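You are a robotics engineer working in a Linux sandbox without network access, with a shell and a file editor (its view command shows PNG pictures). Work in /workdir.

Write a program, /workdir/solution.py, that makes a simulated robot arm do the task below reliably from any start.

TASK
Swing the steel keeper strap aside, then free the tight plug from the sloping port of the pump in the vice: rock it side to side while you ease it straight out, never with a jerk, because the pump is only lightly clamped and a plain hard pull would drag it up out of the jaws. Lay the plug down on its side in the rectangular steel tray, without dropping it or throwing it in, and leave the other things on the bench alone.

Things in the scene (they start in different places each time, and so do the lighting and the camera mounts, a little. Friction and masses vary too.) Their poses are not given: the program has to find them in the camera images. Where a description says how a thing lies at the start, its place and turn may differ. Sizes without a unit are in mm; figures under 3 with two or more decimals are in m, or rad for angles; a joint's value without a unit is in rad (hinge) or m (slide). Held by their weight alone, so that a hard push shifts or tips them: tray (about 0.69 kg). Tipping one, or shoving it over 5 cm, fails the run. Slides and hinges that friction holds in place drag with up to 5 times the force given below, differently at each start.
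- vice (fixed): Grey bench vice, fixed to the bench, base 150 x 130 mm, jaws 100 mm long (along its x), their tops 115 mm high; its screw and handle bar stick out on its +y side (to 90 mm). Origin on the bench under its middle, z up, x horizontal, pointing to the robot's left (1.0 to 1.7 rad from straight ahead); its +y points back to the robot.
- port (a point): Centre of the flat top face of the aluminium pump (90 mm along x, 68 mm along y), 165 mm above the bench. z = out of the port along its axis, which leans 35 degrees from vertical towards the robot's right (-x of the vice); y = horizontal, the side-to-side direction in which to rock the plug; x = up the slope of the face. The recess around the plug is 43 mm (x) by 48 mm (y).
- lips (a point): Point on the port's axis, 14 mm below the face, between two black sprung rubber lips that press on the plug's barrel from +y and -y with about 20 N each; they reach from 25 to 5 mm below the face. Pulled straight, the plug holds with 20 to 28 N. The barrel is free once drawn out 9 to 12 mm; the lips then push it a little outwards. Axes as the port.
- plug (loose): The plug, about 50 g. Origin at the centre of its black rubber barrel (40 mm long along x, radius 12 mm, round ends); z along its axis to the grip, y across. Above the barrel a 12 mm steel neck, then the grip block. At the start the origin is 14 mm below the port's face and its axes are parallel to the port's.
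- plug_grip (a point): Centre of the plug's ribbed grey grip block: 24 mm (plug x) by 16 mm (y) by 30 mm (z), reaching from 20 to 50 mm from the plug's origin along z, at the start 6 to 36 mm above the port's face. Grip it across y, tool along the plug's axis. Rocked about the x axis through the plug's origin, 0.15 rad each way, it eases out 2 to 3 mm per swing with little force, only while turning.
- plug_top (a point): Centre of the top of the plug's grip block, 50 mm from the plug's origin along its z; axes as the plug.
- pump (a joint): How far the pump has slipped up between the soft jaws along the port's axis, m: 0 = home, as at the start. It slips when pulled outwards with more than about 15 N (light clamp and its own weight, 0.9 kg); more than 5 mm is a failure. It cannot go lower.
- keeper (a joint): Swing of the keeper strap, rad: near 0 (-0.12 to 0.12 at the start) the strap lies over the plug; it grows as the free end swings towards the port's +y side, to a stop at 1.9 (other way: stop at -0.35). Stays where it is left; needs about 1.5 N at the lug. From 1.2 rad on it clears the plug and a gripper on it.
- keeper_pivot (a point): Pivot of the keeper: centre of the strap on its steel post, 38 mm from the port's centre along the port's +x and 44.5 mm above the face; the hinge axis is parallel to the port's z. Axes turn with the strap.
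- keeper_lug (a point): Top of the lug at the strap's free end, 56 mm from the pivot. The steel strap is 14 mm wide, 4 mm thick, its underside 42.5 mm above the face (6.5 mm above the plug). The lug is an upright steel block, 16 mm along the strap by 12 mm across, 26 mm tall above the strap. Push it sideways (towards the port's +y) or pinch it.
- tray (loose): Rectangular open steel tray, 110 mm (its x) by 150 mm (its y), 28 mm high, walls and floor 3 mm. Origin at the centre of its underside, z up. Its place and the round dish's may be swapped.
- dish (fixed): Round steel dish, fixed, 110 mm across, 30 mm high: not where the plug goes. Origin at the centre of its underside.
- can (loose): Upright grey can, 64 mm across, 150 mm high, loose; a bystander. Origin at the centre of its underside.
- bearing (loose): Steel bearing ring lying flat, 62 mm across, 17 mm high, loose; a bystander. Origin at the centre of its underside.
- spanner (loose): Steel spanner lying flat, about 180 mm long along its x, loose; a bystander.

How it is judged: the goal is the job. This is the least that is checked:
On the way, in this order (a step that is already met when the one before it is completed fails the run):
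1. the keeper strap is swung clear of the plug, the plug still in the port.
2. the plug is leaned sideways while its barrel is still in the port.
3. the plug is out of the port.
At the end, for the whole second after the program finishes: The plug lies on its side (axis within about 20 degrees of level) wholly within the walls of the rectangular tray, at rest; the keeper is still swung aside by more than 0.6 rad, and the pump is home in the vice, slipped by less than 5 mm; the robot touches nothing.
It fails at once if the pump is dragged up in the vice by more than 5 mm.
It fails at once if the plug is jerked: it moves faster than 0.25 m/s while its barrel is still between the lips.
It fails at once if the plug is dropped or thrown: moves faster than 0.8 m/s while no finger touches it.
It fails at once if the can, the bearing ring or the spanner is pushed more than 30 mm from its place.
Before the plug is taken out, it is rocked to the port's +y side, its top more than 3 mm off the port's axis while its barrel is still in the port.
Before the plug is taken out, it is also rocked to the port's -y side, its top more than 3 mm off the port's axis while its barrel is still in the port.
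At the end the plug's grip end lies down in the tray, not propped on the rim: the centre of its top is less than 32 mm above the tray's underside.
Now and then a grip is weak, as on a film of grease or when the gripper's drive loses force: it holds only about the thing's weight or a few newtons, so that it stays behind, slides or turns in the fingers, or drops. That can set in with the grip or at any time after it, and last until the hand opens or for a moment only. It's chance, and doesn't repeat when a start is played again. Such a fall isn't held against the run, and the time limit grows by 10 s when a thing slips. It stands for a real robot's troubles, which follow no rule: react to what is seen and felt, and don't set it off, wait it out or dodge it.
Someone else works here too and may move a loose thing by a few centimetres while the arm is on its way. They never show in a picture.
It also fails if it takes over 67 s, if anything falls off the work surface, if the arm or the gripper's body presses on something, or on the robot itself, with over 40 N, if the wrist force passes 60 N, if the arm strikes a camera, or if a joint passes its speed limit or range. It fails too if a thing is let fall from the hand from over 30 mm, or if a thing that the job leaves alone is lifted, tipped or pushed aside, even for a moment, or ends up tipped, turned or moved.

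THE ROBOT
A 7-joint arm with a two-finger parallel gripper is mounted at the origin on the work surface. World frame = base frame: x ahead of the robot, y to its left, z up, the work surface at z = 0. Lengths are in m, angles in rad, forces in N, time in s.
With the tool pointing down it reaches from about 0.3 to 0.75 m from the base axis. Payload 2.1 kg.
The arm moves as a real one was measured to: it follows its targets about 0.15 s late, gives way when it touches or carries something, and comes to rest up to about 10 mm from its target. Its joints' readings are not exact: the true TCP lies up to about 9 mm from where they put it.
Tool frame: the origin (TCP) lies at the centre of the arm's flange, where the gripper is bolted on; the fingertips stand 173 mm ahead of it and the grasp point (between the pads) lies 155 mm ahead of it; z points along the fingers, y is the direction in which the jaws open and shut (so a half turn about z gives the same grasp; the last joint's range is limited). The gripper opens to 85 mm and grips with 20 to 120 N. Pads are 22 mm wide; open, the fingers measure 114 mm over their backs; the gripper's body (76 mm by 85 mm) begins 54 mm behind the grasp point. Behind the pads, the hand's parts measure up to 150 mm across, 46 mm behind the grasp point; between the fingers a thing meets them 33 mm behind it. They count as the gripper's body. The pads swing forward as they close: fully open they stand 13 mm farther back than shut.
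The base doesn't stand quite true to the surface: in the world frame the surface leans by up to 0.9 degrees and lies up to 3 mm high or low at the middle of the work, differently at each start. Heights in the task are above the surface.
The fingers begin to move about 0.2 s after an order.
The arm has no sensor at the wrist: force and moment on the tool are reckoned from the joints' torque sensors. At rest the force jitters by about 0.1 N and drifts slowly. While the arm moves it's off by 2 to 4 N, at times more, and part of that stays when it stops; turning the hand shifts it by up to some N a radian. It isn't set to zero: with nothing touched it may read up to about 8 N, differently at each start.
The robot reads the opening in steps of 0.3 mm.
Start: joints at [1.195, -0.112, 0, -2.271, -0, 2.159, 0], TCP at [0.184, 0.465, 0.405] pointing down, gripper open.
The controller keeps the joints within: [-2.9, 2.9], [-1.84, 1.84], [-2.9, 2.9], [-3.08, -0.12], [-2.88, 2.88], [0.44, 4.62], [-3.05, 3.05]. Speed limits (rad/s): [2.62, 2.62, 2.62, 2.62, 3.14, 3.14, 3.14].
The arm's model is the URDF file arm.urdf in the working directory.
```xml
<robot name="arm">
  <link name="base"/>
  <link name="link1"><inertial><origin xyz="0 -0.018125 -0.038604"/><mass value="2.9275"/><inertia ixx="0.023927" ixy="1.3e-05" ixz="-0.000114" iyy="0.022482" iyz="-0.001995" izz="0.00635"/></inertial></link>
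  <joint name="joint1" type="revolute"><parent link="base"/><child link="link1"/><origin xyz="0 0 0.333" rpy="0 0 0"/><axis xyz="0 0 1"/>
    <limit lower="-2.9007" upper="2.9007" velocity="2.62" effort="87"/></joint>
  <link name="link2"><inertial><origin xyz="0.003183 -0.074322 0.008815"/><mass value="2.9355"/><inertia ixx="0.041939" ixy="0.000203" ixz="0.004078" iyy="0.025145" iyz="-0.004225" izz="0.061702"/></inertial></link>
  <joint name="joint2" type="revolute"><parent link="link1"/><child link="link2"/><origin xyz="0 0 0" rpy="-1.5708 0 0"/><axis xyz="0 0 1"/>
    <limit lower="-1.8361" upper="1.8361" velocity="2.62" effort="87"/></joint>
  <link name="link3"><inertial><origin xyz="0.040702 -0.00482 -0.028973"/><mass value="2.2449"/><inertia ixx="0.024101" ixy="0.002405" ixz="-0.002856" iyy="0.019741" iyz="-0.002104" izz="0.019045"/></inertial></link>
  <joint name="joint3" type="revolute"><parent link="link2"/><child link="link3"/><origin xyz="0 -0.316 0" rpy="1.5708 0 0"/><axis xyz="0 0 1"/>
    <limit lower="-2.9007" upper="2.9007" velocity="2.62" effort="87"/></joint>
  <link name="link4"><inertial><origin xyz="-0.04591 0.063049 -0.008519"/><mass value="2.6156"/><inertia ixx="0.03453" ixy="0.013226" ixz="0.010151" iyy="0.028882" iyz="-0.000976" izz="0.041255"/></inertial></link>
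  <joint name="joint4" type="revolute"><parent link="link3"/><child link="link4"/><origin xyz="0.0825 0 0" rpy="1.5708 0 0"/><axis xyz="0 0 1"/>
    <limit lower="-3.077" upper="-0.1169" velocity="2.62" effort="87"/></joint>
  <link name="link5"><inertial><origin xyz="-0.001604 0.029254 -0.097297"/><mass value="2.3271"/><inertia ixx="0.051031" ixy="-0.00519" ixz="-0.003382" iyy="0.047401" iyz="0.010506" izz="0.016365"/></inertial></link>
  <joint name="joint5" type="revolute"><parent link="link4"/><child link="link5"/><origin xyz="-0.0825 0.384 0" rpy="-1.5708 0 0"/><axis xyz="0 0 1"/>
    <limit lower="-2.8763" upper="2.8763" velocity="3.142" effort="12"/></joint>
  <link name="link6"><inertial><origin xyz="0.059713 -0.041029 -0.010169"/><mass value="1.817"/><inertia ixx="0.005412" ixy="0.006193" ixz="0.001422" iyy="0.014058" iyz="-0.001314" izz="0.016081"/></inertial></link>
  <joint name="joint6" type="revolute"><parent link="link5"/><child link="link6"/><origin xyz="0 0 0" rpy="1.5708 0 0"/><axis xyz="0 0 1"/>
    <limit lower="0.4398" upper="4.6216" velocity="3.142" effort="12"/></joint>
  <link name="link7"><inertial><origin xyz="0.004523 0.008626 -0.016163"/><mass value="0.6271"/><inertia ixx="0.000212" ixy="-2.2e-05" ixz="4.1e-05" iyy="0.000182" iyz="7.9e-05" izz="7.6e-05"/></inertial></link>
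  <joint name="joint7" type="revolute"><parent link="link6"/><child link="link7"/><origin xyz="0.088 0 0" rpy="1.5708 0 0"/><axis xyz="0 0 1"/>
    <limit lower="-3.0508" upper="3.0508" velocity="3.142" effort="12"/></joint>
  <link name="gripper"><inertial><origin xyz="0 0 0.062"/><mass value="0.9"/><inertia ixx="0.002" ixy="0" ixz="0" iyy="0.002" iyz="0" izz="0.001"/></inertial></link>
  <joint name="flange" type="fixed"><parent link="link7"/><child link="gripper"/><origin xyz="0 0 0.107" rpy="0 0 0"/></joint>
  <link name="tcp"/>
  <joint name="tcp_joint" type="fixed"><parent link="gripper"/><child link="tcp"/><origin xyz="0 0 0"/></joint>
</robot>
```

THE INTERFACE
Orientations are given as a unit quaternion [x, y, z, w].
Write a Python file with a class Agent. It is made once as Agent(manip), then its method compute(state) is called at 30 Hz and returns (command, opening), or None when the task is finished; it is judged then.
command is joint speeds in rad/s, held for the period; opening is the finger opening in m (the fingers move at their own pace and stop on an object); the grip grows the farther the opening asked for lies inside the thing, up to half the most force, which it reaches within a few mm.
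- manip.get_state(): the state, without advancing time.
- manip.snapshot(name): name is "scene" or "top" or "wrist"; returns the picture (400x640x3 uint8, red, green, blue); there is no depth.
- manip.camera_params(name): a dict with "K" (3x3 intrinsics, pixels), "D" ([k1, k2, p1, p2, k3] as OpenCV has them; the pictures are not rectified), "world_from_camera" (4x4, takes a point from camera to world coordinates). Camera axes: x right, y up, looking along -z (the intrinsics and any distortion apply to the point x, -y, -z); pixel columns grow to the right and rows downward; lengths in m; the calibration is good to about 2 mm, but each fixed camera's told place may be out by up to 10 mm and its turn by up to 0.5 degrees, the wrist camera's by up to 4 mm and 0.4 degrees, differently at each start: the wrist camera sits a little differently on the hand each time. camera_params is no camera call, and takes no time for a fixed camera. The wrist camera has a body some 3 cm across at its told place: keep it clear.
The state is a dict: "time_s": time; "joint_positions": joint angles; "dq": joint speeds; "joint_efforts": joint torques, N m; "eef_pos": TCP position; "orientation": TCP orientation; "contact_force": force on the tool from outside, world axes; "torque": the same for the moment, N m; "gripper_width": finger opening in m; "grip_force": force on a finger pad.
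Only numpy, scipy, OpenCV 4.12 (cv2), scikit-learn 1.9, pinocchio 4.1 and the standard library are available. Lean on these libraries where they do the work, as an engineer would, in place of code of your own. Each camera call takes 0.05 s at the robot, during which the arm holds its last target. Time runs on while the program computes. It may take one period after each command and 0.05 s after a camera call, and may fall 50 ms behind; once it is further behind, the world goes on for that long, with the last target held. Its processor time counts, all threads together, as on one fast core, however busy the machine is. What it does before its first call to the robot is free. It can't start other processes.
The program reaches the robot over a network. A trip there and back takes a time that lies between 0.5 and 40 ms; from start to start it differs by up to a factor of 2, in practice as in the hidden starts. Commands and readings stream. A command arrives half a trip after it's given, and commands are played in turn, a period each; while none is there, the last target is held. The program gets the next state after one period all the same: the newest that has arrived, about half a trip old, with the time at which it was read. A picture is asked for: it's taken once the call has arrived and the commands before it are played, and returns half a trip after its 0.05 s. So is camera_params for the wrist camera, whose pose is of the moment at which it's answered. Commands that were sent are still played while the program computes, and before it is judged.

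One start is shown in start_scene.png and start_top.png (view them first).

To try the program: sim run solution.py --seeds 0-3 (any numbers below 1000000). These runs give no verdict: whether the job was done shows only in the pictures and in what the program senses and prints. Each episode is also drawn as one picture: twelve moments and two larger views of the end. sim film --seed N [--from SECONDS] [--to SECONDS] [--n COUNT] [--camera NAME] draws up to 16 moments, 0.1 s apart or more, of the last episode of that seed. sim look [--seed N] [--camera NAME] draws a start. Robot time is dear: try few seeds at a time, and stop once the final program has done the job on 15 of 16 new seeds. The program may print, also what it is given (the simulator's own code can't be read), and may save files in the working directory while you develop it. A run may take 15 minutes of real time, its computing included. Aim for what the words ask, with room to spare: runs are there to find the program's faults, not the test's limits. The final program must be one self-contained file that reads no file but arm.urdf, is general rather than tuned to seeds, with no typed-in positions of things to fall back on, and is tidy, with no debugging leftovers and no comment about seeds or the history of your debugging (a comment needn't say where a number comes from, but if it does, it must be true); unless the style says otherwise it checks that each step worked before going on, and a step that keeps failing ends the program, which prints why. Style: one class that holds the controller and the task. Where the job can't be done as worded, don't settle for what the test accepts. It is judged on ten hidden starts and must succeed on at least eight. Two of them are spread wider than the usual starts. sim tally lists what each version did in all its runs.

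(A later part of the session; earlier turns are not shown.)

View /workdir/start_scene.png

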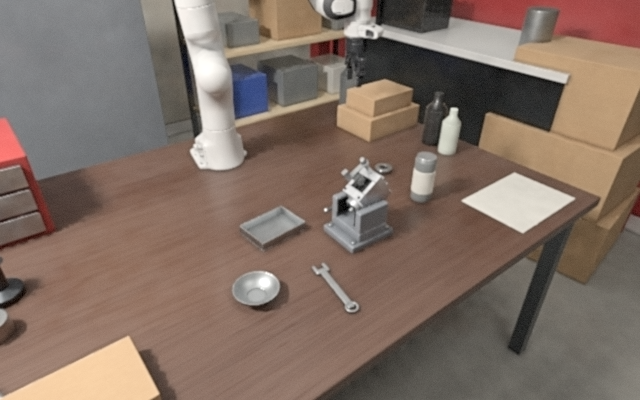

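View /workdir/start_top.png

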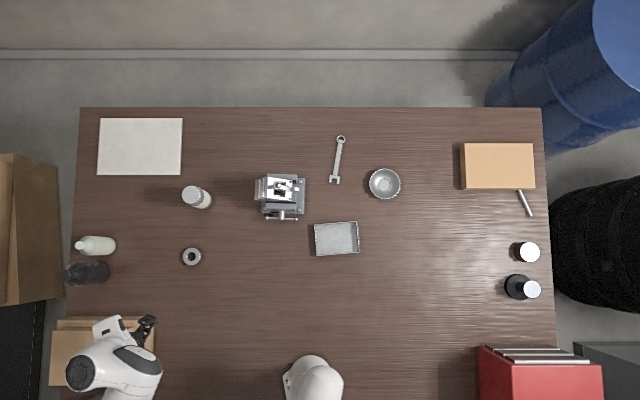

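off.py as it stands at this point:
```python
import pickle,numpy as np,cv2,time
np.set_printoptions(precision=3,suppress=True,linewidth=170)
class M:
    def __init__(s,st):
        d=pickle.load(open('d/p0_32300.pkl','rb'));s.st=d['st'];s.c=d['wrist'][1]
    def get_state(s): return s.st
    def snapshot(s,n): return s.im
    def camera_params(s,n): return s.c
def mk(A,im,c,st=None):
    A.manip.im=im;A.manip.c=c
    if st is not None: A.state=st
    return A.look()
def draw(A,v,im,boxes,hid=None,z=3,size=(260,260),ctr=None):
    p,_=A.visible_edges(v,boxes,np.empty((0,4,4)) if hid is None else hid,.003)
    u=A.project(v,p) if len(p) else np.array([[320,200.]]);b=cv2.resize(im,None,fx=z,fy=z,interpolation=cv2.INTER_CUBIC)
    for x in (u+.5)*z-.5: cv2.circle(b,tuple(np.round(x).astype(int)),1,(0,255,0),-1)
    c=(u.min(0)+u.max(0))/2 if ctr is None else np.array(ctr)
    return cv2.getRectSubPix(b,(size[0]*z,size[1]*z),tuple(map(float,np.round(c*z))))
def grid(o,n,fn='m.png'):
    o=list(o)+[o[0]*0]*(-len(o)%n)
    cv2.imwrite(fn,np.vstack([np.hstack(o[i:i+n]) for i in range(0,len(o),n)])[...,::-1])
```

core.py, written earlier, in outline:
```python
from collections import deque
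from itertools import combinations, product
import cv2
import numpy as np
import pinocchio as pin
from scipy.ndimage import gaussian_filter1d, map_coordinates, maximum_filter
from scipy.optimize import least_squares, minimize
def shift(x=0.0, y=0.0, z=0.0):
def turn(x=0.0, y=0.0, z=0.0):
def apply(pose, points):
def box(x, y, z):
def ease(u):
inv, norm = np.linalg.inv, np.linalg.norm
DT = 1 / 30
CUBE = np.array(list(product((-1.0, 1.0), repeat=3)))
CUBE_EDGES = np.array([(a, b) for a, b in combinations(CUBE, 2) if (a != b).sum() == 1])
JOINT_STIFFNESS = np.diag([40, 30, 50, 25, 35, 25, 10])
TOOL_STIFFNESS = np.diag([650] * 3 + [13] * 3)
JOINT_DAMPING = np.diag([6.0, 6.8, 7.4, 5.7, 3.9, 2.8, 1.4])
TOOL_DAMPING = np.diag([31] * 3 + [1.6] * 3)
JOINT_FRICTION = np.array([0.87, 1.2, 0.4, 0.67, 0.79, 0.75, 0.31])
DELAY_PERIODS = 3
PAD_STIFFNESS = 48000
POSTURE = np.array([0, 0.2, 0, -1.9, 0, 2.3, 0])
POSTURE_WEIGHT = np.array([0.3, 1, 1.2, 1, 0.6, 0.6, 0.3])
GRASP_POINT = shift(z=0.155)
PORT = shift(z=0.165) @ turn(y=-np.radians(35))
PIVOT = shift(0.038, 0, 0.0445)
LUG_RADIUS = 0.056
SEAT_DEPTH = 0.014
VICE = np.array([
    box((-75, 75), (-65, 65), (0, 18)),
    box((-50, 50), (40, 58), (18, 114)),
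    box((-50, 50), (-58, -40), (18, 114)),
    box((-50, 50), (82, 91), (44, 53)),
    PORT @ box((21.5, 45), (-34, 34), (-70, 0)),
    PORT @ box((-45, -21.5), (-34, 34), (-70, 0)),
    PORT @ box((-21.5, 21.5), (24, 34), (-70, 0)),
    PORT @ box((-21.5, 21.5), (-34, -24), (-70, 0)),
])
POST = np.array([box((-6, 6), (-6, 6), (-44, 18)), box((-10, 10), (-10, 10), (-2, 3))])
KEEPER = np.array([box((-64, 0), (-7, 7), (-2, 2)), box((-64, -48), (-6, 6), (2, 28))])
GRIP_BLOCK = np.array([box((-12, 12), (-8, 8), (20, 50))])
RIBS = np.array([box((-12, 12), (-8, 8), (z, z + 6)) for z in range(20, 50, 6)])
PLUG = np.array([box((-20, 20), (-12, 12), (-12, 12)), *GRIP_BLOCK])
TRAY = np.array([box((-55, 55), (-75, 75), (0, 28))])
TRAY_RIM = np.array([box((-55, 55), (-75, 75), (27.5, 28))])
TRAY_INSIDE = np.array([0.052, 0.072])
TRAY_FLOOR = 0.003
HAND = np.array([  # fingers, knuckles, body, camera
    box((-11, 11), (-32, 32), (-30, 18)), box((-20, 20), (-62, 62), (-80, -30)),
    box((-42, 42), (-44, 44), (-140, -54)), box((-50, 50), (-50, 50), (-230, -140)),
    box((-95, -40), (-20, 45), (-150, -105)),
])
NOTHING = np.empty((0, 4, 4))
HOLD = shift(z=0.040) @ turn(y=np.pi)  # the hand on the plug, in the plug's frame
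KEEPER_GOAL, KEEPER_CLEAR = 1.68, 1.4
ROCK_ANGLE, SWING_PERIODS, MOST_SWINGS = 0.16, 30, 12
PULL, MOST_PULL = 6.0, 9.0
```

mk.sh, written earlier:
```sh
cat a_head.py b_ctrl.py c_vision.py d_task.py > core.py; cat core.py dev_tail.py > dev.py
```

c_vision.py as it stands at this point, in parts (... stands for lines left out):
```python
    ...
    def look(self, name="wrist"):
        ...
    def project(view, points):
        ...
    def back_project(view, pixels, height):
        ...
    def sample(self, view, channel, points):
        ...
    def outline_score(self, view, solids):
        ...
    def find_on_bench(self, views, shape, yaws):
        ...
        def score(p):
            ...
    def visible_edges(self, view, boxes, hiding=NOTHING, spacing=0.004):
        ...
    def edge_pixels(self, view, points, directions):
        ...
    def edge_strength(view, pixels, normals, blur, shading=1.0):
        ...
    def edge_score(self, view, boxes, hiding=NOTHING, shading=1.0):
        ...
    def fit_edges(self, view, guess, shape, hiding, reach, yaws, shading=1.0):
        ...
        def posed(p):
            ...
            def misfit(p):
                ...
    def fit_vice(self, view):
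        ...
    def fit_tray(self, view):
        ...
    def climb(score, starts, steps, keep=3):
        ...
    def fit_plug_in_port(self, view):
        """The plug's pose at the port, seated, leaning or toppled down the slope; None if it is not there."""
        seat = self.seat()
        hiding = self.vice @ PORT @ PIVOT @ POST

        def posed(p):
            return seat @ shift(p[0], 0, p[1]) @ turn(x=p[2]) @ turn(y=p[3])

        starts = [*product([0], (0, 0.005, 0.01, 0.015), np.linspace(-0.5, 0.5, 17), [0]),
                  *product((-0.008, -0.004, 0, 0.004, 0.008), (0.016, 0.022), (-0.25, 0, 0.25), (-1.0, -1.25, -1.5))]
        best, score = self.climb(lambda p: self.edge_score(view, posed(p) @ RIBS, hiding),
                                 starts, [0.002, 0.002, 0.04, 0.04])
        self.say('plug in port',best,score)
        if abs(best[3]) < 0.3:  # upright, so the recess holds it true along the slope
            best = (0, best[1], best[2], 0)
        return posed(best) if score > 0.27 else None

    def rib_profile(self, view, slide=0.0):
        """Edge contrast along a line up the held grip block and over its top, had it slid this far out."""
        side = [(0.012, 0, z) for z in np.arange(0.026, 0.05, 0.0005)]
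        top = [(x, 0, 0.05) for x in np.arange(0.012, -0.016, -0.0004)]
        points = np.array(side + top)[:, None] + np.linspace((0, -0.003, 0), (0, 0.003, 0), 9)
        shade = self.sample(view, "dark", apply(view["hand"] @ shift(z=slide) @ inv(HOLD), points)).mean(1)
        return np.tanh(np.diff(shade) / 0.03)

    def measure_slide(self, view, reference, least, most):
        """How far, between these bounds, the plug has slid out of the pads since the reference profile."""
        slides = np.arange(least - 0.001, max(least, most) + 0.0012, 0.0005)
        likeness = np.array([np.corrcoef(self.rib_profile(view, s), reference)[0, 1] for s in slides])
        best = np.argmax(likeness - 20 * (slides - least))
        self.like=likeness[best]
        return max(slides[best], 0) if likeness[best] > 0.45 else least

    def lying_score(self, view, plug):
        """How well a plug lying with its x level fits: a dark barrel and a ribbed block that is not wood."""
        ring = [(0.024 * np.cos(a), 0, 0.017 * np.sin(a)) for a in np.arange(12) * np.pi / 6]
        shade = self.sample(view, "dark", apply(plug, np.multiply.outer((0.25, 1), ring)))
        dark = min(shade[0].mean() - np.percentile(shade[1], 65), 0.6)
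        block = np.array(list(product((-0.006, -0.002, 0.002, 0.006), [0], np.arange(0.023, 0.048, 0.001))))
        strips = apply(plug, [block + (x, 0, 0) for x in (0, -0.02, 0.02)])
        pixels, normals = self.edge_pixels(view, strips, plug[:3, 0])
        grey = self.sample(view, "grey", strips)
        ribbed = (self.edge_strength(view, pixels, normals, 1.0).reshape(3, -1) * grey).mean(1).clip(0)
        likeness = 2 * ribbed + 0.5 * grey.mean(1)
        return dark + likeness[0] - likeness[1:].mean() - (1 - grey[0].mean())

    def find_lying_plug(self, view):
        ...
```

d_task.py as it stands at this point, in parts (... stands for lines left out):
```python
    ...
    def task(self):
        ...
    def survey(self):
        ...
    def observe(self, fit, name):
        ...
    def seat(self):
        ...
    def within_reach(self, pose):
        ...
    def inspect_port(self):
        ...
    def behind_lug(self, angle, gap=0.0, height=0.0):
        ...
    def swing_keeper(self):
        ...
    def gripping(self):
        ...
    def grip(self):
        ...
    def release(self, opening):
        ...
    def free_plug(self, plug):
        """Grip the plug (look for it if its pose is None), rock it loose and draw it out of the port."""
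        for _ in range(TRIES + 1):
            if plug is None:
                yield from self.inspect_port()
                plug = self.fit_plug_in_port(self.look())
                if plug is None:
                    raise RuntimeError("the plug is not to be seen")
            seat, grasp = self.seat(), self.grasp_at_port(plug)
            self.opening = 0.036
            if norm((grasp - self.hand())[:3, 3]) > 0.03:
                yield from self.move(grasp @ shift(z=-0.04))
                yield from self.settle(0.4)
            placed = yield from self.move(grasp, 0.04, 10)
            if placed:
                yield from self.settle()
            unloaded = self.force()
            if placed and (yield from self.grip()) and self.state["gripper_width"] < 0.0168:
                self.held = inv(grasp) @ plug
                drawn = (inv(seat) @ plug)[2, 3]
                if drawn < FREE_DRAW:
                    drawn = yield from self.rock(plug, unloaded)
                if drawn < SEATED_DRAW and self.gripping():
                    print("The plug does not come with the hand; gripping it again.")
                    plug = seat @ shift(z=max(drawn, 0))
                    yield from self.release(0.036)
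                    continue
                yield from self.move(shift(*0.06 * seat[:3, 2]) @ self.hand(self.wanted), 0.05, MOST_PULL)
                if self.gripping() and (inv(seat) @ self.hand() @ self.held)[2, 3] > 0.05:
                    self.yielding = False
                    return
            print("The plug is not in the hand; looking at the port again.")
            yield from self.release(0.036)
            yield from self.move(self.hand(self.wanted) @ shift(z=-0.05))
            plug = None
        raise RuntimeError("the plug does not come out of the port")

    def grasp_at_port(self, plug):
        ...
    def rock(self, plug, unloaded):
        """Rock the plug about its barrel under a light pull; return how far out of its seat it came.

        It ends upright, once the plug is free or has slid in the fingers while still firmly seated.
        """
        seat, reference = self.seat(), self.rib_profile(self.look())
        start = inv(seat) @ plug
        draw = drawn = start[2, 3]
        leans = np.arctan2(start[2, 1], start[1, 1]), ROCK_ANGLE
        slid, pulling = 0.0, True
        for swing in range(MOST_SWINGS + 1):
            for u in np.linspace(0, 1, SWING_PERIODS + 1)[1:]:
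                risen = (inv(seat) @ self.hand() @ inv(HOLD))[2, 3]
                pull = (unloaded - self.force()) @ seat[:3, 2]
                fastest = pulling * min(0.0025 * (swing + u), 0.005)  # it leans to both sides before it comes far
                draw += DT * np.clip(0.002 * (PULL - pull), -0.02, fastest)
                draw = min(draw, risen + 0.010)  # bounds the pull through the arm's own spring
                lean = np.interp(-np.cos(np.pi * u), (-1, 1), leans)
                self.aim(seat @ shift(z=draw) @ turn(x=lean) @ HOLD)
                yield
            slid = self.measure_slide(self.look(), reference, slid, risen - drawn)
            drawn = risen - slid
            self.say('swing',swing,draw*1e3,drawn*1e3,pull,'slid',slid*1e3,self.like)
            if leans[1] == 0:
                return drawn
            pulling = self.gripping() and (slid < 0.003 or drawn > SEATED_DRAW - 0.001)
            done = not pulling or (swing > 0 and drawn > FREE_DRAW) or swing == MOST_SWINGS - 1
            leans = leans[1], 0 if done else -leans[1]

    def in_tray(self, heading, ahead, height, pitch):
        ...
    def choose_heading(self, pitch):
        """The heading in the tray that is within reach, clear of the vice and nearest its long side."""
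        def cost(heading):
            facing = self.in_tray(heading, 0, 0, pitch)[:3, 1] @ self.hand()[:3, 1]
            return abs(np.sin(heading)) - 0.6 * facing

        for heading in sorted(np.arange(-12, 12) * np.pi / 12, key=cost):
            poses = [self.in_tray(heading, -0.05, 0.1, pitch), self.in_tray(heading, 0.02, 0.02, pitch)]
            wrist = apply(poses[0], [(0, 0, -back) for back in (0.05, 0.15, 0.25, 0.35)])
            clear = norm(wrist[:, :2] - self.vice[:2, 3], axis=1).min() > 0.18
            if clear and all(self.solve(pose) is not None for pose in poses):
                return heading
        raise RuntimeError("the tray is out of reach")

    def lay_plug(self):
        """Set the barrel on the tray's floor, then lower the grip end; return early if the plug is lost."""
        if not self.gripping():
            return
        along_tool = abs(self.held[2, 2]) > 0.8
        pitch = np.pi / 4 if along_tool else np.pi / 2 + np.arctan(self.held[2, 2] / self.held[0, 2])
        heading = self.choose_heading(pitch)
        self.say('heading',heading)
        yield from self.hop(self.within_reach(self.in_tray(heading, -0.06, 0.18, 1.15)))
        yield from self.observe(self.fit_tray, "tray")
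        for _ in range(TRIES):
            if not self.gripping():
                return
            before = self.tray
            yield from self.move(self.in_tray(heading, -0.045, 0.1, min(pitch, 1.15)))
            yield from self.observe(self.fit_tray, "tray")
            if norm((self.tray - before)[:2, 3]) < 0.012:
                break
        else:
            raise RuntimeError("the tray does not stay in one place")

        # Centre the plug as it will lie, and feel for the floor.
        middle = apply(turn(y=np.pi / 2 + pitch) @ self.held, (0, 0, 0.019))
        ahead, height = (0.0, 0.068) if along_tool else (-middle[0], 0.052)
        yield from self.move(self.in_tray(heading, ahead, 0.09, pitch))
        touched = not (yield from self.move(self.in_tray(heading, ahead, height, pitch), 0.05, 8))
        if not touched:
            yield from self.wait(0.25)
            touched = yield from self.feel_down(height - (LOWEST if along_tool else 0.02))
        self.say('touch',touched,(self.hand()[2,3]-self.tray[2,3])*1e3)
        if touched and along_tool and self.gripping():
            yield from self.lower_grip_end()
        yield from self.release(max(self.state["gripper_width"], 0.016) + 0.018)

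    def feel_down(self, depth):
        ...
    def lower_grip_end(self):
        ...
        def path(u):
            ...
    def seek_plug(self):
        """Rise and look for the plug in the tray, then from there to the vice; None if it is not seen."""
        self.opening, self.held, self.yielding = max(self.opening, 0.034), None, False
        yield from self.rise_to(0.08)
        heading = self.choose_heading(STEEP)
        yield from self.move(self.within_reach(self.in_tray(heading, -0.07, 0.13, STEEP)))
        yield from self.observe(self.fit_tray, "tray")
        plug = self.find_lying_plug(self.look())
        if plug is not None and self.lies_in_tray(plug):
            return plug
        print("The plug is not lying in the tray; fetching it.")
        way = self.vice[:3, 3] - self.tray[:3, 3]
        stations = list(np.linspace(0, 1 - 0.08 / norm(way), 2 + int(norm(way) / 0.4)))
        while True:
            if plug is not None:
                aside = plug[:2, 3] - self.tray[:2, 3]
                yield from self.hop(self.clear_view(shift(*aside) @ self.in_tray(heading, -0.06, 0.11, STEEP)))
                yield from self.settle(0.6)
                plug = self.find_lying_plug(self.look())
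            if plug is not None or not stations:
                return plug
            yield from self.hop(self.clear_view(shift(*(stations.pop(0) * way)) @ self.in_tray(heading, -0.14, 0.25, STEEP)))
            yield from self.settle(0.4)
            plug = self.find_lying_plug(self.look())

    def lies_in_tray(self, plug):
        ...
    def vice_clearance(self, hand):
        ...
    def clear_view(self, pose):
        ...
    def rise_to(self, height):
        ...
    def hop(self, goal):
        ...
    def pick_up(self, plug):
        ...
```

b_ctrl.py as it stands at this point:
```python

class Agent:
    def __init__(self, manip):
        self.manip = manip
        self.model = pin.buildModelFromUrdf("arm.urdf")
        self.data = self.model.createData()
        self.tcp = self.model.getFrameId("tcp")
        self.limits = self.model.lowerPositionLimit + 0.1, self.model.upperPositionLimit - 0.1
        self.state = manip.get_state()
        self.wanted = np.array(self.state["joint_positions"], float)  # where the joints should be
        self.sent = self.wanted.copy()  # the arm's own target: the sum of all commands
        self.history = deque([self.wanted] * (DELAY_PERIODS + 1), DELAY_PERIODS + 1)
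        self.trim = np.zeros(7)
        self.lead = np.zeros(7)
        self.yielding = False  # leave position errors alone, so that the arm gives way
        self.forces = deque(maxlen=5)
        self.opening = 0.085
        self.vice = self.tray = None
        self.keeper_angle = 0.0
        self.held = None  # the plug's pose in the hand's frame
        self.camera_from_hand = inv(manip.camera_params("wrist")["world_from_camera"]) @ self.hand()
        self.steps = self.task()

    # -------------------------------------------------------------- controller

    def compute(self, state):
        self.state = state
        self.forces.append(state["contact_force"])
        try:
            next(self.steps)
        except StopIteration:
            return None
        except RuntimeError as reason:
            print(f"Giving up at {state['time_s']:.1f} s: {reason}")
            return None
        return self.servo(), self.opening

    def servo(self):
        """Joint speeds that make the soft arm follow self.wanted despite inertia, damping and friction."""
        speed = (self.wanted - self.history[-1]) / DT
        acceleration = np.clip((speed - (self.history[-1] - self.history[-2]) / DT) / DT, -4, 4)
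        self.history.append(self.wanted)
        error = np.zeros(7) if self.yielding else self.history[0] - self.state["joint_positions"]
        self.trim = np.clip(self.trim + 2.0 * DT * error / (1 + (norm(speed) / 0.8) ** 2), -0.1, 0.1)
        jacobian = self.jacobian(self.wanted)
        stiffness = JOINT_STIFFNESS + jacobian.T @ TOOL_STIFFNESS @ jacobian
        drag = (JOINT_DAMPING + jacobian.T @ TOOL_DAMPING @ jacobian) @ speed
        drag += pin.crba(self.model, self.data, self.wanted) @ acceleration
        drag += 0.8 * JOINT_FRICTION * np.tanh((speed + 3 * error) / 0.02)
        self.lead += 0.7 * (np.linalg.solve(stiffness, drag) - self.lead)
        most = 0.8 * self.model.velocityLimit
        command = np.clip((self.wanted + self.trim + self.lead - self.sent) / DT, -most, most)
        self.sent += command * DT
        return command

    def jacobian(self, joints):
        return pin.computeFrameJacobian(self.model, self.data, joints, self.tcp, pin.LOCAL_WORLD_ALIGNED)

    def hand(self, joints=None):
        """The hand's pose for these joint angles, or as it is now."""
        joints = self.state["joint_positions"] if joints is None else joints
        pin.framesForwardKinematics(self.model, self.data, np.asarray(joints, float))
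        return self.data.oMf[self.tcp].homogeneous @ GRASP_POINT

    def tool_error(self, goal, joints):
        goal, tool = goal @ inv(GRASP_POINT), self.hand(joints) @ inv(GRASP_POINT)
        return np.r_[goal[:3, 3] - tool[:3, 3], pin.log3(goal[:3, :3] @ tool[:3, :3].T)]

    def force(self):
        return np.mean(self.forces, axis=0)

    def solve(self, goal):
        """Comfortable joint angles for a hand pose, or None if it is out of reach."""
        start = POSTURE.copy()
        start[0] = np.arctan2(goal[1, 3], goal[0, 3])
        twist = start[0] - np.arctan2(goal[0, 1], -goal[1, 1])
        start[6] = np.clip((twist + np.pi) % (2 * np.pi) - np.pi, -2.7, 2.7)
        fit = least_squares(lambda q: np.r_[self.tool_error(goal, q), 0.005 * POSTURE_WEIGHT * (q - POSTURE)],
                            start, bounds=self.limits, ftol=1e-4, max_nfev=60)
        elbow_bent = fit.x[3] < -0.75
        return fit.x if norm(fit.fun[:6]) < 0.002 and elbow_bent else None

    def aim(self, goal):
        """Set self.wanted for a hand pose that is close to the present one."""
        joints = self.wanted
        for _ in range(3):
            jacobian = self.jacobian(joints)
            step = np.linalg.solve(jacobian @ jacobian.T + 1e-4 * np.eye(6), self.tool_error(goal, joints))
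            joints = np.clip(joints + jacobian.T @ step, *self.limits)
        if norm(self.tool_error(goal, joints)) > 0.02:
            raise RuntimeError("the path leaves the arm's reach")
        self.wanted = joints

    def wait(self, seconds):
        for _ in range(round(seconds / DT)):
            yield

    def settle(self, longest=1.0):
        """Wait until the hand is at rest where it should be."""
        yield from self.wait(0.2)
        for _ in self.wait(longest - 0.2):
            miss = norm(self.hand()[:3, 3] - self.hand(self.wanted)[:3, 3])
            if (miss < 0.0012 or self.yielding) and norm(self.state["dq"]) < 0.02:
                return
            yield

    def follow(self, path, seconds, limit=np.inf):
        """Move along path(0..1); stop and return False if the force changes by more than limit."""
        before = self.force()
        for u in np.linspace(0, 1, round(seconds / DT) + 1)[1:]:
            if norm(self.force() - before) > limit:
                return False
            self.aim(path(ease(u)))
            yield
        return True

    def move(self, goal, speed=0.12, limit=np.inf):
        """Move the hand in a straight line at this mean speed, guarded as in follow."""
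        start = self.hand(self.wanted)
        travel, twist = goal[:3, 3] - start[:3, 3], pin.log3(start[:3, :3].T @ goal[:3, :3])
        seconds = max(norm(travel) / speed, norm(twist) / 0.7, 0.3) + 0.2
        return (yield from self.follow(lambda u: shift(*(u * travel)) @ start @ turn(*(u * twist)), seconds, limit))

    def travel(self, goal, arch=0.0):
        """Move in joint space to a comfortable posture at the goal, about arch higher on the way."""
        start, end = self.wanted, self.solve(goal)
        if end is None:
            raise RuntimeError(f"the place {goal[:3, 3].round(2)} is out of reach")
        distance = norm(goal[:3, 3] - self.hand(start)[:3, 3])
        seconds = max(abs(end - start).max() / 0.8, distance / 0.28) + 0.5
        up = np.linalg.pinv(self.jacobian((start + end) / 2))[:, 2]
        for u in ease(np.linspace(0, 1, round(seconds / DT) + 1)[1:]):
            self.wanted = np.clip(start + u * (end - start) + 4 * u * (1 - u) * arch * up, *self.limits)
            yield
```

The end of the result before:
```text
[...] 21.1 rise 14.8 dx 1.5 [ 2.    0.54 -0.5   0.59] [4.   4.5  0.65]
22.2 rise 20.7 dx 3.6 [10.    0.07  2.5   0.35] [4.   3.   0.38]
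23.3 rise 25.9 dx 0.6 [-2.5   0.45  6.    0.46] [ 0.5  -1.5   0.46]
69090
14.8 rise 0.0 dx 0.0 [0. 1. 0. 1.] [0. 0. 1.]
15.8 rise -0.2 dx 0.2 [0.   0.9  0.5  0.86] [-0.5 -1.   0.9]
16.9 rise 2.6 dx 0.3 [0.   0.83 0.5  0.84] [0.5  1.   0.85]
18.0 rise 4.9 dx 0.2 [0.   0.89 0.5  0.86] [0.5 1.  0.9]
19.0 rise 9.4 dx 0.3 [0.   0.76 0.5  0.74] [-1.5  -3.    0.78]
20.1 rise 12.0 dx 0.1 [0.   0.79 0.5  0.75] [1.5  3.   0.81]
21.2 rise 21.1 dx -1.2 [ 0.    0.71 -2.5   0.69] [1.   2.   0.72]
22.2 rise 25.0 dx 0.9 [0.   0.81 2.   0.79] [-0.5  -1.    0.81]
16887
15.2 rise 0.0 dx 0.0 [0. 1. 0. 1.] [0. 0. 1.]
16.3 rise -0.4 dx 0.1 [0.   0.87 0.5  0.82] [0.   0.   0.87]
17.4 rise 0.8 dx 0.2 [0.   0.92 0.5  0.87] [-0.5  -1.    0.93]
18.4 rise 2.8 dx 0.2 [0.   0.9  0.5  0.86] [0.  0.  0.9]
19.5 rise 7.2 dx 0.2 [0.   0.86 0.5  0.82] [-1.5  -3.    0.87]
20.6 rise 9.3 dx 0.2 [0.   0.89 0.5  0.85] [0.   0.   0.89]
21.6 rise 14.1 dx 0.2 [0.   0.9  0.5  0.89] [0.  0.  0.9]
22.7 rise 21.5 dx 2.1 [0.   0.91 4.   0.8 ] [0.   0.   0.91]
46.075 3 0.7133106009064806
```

```bash
cd /workdir; python - <<'E'
s=open('c_vision.py').read()
s=s.replace("def rib_profile(self, view, slide=0.0):","def rib_profile(self, view, slide=0.0, aside=0.0):").replace("shift(z=slide)","shift(aside, 0, slide)").replace("had it slid this far out.","had it slid like this.")
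a=s.index('    def measure_slide');b=s.index('    def lying_score')
s=s[:a]+'''    def measure_slide(self, view, reference, least, most, drift):
        """How far, between these bounds, the plug has slid out of the pads since the reference profile.

        drift is how far the hand has moved up the slope; a plug that slides does not follow it.
        """
        slides = np.arange(least - 0.001, max(least, most) + 0.0012, 0.0005)
        likeness = np.array([max(np.corrcoef(self.rib_profile(view, slide, aside), reference)[0, 1]
                                 for aside in (0, drift)) for slide in slides])
        best = np.argmax(likeness - 15 * slides)
        self.like=likeness[best]
        return max(slides[best], 0) if likeness[best] > 0.45 else least

'''+s[b:]
s=s.replace("seat @ shift(p[0], 0, p[1]) @","seat @ shift(p[0] * np.sin(p[3]), 0, p[1]) @").replace("(0, 0.005, 0.01, 0.015), np.linspace(-0.5, 0.5, 17)","np.linspace(0, 0.015, 6), np.linspace(-0.42, 0.42, 13)")
open('c_vision.py','w').write(s)
s=open('d_task.py').read()
s=s.replace("seat, reference = self.seat(), self.rib_profile(self.look())","seat, gripped, reference = self.seat(), self.hand(), self.rib_profile(self.look())")
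s=s.replace("            slid = self.measure_slide(self.look(), reference, slid, risen - drawn)","            drift = (self.hand() - gripped)[:3, 3] @ seat[:3, 0]\n            slid = self.measure_slide(self.look(), reference, slid, risen - drawn, drift)")
s=s.replace("(slid < 0.003 or drawn > SEATED_DRAW - 0.001)","(slid < 0.003 or drawn > FREE_DRAW)").replace("return drawn\n","return drawn, pulling and drawn > FREE_DRAW\n")
s=s.replace('''                drawn = (inv(seat) @ plug)[2, 3]
                if drawn < FREE_DRAW:
                    drawn = yield from self.rock(plug, unloaded)
                if drawn < SEATED_DRAW and self.gripping():''','''                drawn, free = 0.0, abs(self.held[2, 2]) < 0.99  # a toppled plug is loose already
                if not free:
                    drawn, free = yield from self.rock(plug, unloaded)
                if not free and self.gripping():''')
s=s.replace("return how far out of its seat it came.\n\n        It ends upright, once the plug is free or has slid in the fingers while still firmly seated.","return its draw and whether it is free.\n\n        It ends upright, once the plug is free or has slid in the fingers while the lips still hold it.")
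s=s.replace("self.move(self.in_tray(heading, -0.045, 0.1,","self.travel(self.in_tray(heading, -0.045, 0.1,").replace("self.move(self.in_tray(heading, ahead, 0.09, pitch))","self.travel(self.in_tray(heading, ahead, 0.09, pitch))").replace("self.move(self.within_reach(self.in_tray(heading, -0.07","self.travel(self.within_reach(self.in_tray(heading, -0.07")
s=s.replace('''            before = self.tray
''','''            before, heading = self.tray, self.choose_heading(pitch)
''')
s=s.replace("poses = [self.in_tray(heading, -0.05, 0.1, pitch), self.in_tray(heading, 0.02, 0.02, pitch)]","poses = [self.in_tray(heading, -0.055, 0.11, min(pitch, 1.15)), self.in_tray(heading, 0.025, 0.1, pitch),\n                     self.in_tray(heading, -0.03, 0.02, pitch)]")
open('d_task.py','w').write(s)
s=open('a_head.py').read()
import re
s=re.sub("SEATED_DRAW, FREE_DRAW.*","FREE_DRAW = 0.013",s)
open('a_head.py','w').write(s)
s=open('b_ctrl.py').read()
s=s.replace("norm(twist) / 0.7","norm(twist) / 0.4").replace("most = 0.8","most = 0.7")
open('b_ctrl.py','w').write(s)
E
sh mk.sh; cat > mock.py <<'E'
# kinematic dry run of the whole task over wide layouts
import sys,importlib
S=importlib.import_module(sys.argv[1]);globals().update(vars(S))
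from off import *
import io,contextlib
class K(S.Agent):
    def say(s,*a):
        if a[0]=='heading': s.h=a[1]
    h=0;like=1
    def look(s,n=0): return None
    def survey(s): s.vice,s.tray=s.truth;yield
    def fit_vice(s,v): s.keeper_angle=1.68 if s.state['time_s']>7.5 else 0;return True
    def fit_tray(s,v): return True
    def rib_profile(s,*a): return 0
    def measure_slide(s,*a): return 0
    def find_lying_plug(s,v): return s.tray@turn(x=1.57)
rng=np.random.default_rng(0);bad=0;R=[]
for i in range(70):
    v=rng.uniform([.38,-.02,.9],[.76,.32,1.8]);t=rng.uniform([.35,-.47,-.5],[.72,.02,.5])
    if norm(v[:2]-t[:2])<.19 or t[1]>v[1]-.1: continue
    A=K(M(0));A.truth=shift(*v[:2])@turn(z=v[2]),shift(*t[:2])@turn(z=t[2]);st=dict(A.state);Q=[A.wanted]*3;out=io.StringIO();cl=1;wy=0
    with contextlib.redirect_stdout(out):
      for k in range(2000):
        h=A.hand(Q[-3]);st=dict(st,time_s=k/30,joint_positions=Q[-3],dq=(Q[-2]-Q[-3])*30,gripper_width=max(A.opening,.015),contact_force=np.array([0,0,6.*(h[2,3]<.049)]))
        if A.compute(st) is None:break
        Q.append(A.wanted)
        if k%6==0 and norm((h-A.seat())[:3,3])>.125: cl=min(cl,A.vice_clearance(h))
        w=apply(h,(0,0,-.262))
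        if w[1]<wy: wy=w[1];ww=w
    sp=(abs(np.diff(Q,axis=0))*30/A.model.velocityLimit).max();ok='lies' in out.getvalue();R.append((k/30,sp,cl))
    if not ok or sp>.6 or cl<.025 or abs(np.sin(A.h))>.6 or wy<-.6: print(v,t,round(k/30,1),'h %.2f sp %.2f cl %.3f'%(A.h,sp,cl),ww if wy<-.6 else '',out.getvalue().strip() if not ok else '')
print(len(R),np.min(R,0),np.max(R,0))
E
python mock.py core; python - <<'E'
from core import *
from off import *
o=[]
for f in ('32300','93814'):
  d=pickle.load(open(f'd/p0_{f}.pkl','rb'))
  o+=[cv2.resize(d['top'][0][200:340,470:590],None,fx=4,fy=4),cv2.resize(d['scene'][0][190:400,:180],(480,560))]
  print([Agent.back_project(d['top'][1],[(520,286),(531,289),(529,251)],h) for h in (0,.1,.2)])
grid(o,4)
E
```

View /workdir/m.png

```text
[0.622 0.072 0.937] [ 0.356 -0.071  0.413] 29.8 h 0.00 sp 0.37 cl 0.023  
[0.611 0.228 1.389] [ 0.696 -0.07  -0.497] 29.8 h 0.00 sp 0.35 cl 0.020  
[0.494 0.124 0.925] [ 0.396 -0.141  0.147] 29.3 h 0.00 sp 0.38 cl 0.022  
[0.614 0.11  1.797] [ 0.713 -0.134  0.15 ] 29.6 h -0.26 sp 0.36 cl 0.024  
[0.642 0.112 1.022] [ 0.617 -0.213 -0.19 ] 29.7 h 0.00 sp 0.36 cl 0.020  
[0.565 0.282 1.741] [ 0.482 -0.19  -0.178] 29.7 h 0.00 sp 0.36 cl 0.020  
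[0.606 0.095 1.252] [ 0.679 -0.359  0.123] 30.2 h -0.79 sp 0.37 cl 0.018  
[0.412 0.263 1.608] [ 0.439 -0.041 -0.441] 29.5 h 0.00 sp 0.39 cl 0.016  
[0.508 0.031 1.305] [ 0.645 -0.357 -0.448] 30.0 h 0.00 sp 0.43 cl 0.017  
[0.534 0.047 0.982] [ 0.565 -0.324  0.172] 30.1 h -0.26 sp 0.43 cl 0.023  
[0.456 0.3   1.229] [ 0.389 -0.162  0.427] 29.4 h 0.00 sp 0.38 cl 0.015  
[0.547 0.305 1.35 ] [ 0.507 -0.166  0.495] 29.8 h 0.00 sp 0.36 cl 0.017  
[0.741 0.136 1.582] [ 0.534 -0.211  0.286] 30.6 h 0.00 sp 0.47 cl 0.018  
[0.538 0.23  1.54 ] [ 0.695 -0.414  0.229] 30.4 h -1.05 sp 0.37 cl 0.020  
[0.732 0.309 0.913] [0.67  0.011 0.457] 29.6 h -0.26 sp 0.36 cl 0.021  
[0.685 0.294 1.14 ] [ 0.549 -0.253  0.431] 30.4 h -0.26 sp 0.36 cl 0.016  
[0.395 0.229 1.453] [ 0.36  -0.118 -0.484] 29.5 h 0.00 sp 0.40 cl 0.022  
[0.668 0.154 1.736] [ 0.374 -0.058 -0.433] 31.0 h 0.00 sp 0.44 cl 0.019  
[0.511 0.126 1.769] [ 0.558 -0.343 -0.258] 29.9 h 0.00 sp 0.39 cl 0.017  
[0.688 0.171 1.16 ] [ 0.503 -0.069  0.127] 29.5 h 0.00 sp 0.35 cl 0.018  
[0.744 0.106 1.397] [ 0.57  -0.054 -0.355] 30.3 h 0.00 sp 0.37 cl 0.015  
[0.384 0.104 0.971] [ 0.591 -0.336  0.203] 4.8 h 0.00 sp 0.44 cl 0.035  Giving up at 4.8 s: the path leaves the arm's reach
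[0.739 0.023 1.678] [ 0.372 -0.283 -0.07 ] 4.0 h 0.00 sp 3.56 cl 0.014  Giving up at 4.0 s: the path leaves the arm's reach
[0.566 0.312 1.598] [ 0.464 -0.338  0.363] 30.5 h -0.26 sp 0.35 cl 0.024  
[0.715 0.154 1.21 ] [ 0.718 -0.315 -0.317] 30.3 h -0.26 sp 0.34 cl 0.020  
[0.714 0.256 1.501] [ 0.705 -0.016  0.248] 29.5 h -0.26 sp 0.33 cl 0.017  
[0.707 0.064 1.027] [ 0.598 -0.12  -0.333] 29.8 h 0.00 sp 0.35 cl 0.024  
[0.53  0.289 1.405] [ 0.564 -0.375  0.026] 30.3 h -0.52 sp 0.36 cl 0.016  
[0.579 0.01  1.784] [ 0.561 -0.467  0.273] 30.5 h -1.05 sp 0.37 cl 0.022 [ 0.4   -0.631  0.285] 
[0.752 0.181 1.188] [ 0.419 -0.14  -0.305] 30.5 h 0.00 sp 0.34 cl 0.015  
[0.6   0.185 1.766] [ 0.377 -0.225  0.244] 30.1 h 0.00 sp 0.36 cl 0.022  
[0.447 0.112 0.957] [ 0.619 -0.427 -0.105] 30.2 h -0.52 sp 0.47 cl 0.020 [ 0.483 -0.613  0.285] 
[0.408 0.004 1.682] [ 0.585 -0.227 -0.336] 29.5 h 0.00 sp 0.43 cl 0.016  
[0.636 0.088 1.54 ] [ 0.52  -0.221  0.29 ] 30.1 h 0.00 sp 0.36 cl 0.015  
[0.415 0.177 1.078] [ 0.649 -0.23   0.489] 29.8 h -0.79 sp 0.45 cl 0.019  
[0.45  0.307 1.621] [ 0.528 -0.071  0.103] 29.0 h 0.00 sp 0.37 cl 0.015  
[0.629 0.291 0.959] [ 0.659 -0.283 -0.174] 30.3 h -0.26 sp 0.39 cl 0.017  
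[0.758 0.246 1.337] [ 0.506 -0.04  -0.413] 30.7 h 0.00 sp 0.37 cl 0.020  
[0.649 0.248 1.619] [ 0.469 -0.08  -0.275] 30.0 h 0.00 sp 0.34 cl 0.021  
[0.518 0.122 1.387] [ 0.392 -0.271 -0.5  ] 29.8 h 0.00 sp 0.39 cl 0.015  
[0.701 0.124 1.782] [ 0.71  -0.223  0.253] 30.1 h -0.52 sp 0.44 cl 0.022  
[0.727 0.142 1.677] [ 0.61  -0.326  0.268] 30.8 h -0.52 sp 0.50 cl 0.021  
[0.597 0.012 1.252] [ 0.377 -0.237 -0.071] 29.9 h 0.00 sp 0.38 cl 0.018  
[0.541 0.179 1.01 ] [ 0.695 -0.135  0.324] 29.6 h -0.52 sp 0.42 cl 0.018  
[0.721 0.178 0.936] [ 0.613 -0.191  0.326] 30.0 h -0.26 sp 0.36 cl 0.022  
[0.582 0.257 1.797] [ 0.48  -0.386 -0.108] 30.8 h 0.00 sp 0.35 cl 0.021 [ 0.455 -0.615  0.285] 
[0.666 0.129 1.43 ] [ 0.397 -0.114 -0.22 ] 30.1 h 0.00 sp 0.35 cl 0.020  
[0.452 0.273 1.408] [ 0.529 -0.03  -0.414] 29.6 h 0.00 sp 0.37 cl 0.021  
[0.645 0.092 1.058] [ 0.6   -0.292 -0.17 ] 30.0 h 0.00 sp 0.36 cl 0.025  
[0.739 0.048 1.361] [ 0.359 -0.39   0.383] 31.6 h 0.00 sp 0.35 cl 0.024 [ 0.445 -0.603  0.285] 
[0.68  0.169 1.1  ] [ 0.556 -0.464  0.213] 30.8 h -0.79 sp 0.36 cl 0.016 [ 0.431 -0.657  0.285] 
[0.652 0.2   1.45 ] [ 0.377 -0.349  0.074] 30.8 h 0.00 sp 0.35 cl 0.024  
[0.53  0.317 1.731] [ 0.406 -0.181  0.196] 29.7 h 0.00 sp 0.36 cl 0.016  
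[0.432 0.086 1.544] [ 0.683 -0.303 -0.261] 29.9 h -0.26 sp 0.42 cl 0.016  
[0.692 0.179 1.329] [ 0.445 -0.434 -0.482] 30.8 h 0.00 sp 0.34 cl 0.021 [ 0.338 -0.638  0.285] 
[0.6   0.045 1.778] [ 0.39  -0.248 -0.105] 30.1 h 0.00 sp 0.37 cl 0.020  
[0.468 0.235 1.479] [ 0.619 -0.429 -0.147] 30.2 h -0.52 sp 0.38 cl 0.015 [ 0.475 -0.61   0.285] 
[0.578 0.125 0.937] [ 0.422 -0.007 -0.337] 29.8 h 0.00 sp 0.37 cl 0.018  
[0.698 0.238 1.522] [ 0.688 -0.067 -0.321] 29.8 h 0.00 sp 0.33 cl 0.017  
[0.664 0.009 1.283] [ 0.497 -0.371  0.438] 30.6 h -0.52 sp 0.36 cl 0.013 [ 0.477 -0.6    0.285] 
[ 0.416 -0.018  1.191] [ 0.717 -0.34   0.331] 30.6 h -1.05 sp 0.45 cl 0.016  
[0.446 0.179 1.763] [0.615 0.01  0.075] 28.8 h 0.00 sp 0.40 cl 0.022  
[0.754 0.265 1.6  ] [ 0.679 -0.161 -0.144] 14.2 h 0.00 sp 3.31 cl 0.020  Giving up at 14.2 s: the path leaves the arm's reach
68 [4.033 0.33  0.013] [31.6    3.559  0.035]
[array([[ 0.31 , -0.724,  0.   ],
       [ 0.3  , -0.761,  0.   ],
       [ 0.429, -0.765,  0.   ]]), array([[ 0.317, -0.675,  0.1  ],
       [ 0.308, -0.709,  0.1  ],
       [ 0.428, -0.712,  0.1  ]]), array([[ 0.325, -0.625,  0.2  ],
       [ 0.316, -0.656,  0.2  ],
       [ 0.426, -0.66 ,  0.2  ]])]
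[array([[ 0.291, -0.71 ,  0.   ],
       [ 0.28 , -0.747,  0.   ],
       [ 0.411, -0.752,  0.   ]]), array([[ 0.299, -0.66 ,  0.1  ],
       [ 0.289, -0.694,  0.1  ],
       [ 0.411, -0.699,  0.1  ]]), array([[ 0.307, -0.61 ,  0.2  ],
       [ 0.298, -0.642,  0.2  ],
       [ 0.41 , -0.646,  0.2  ]])]
```

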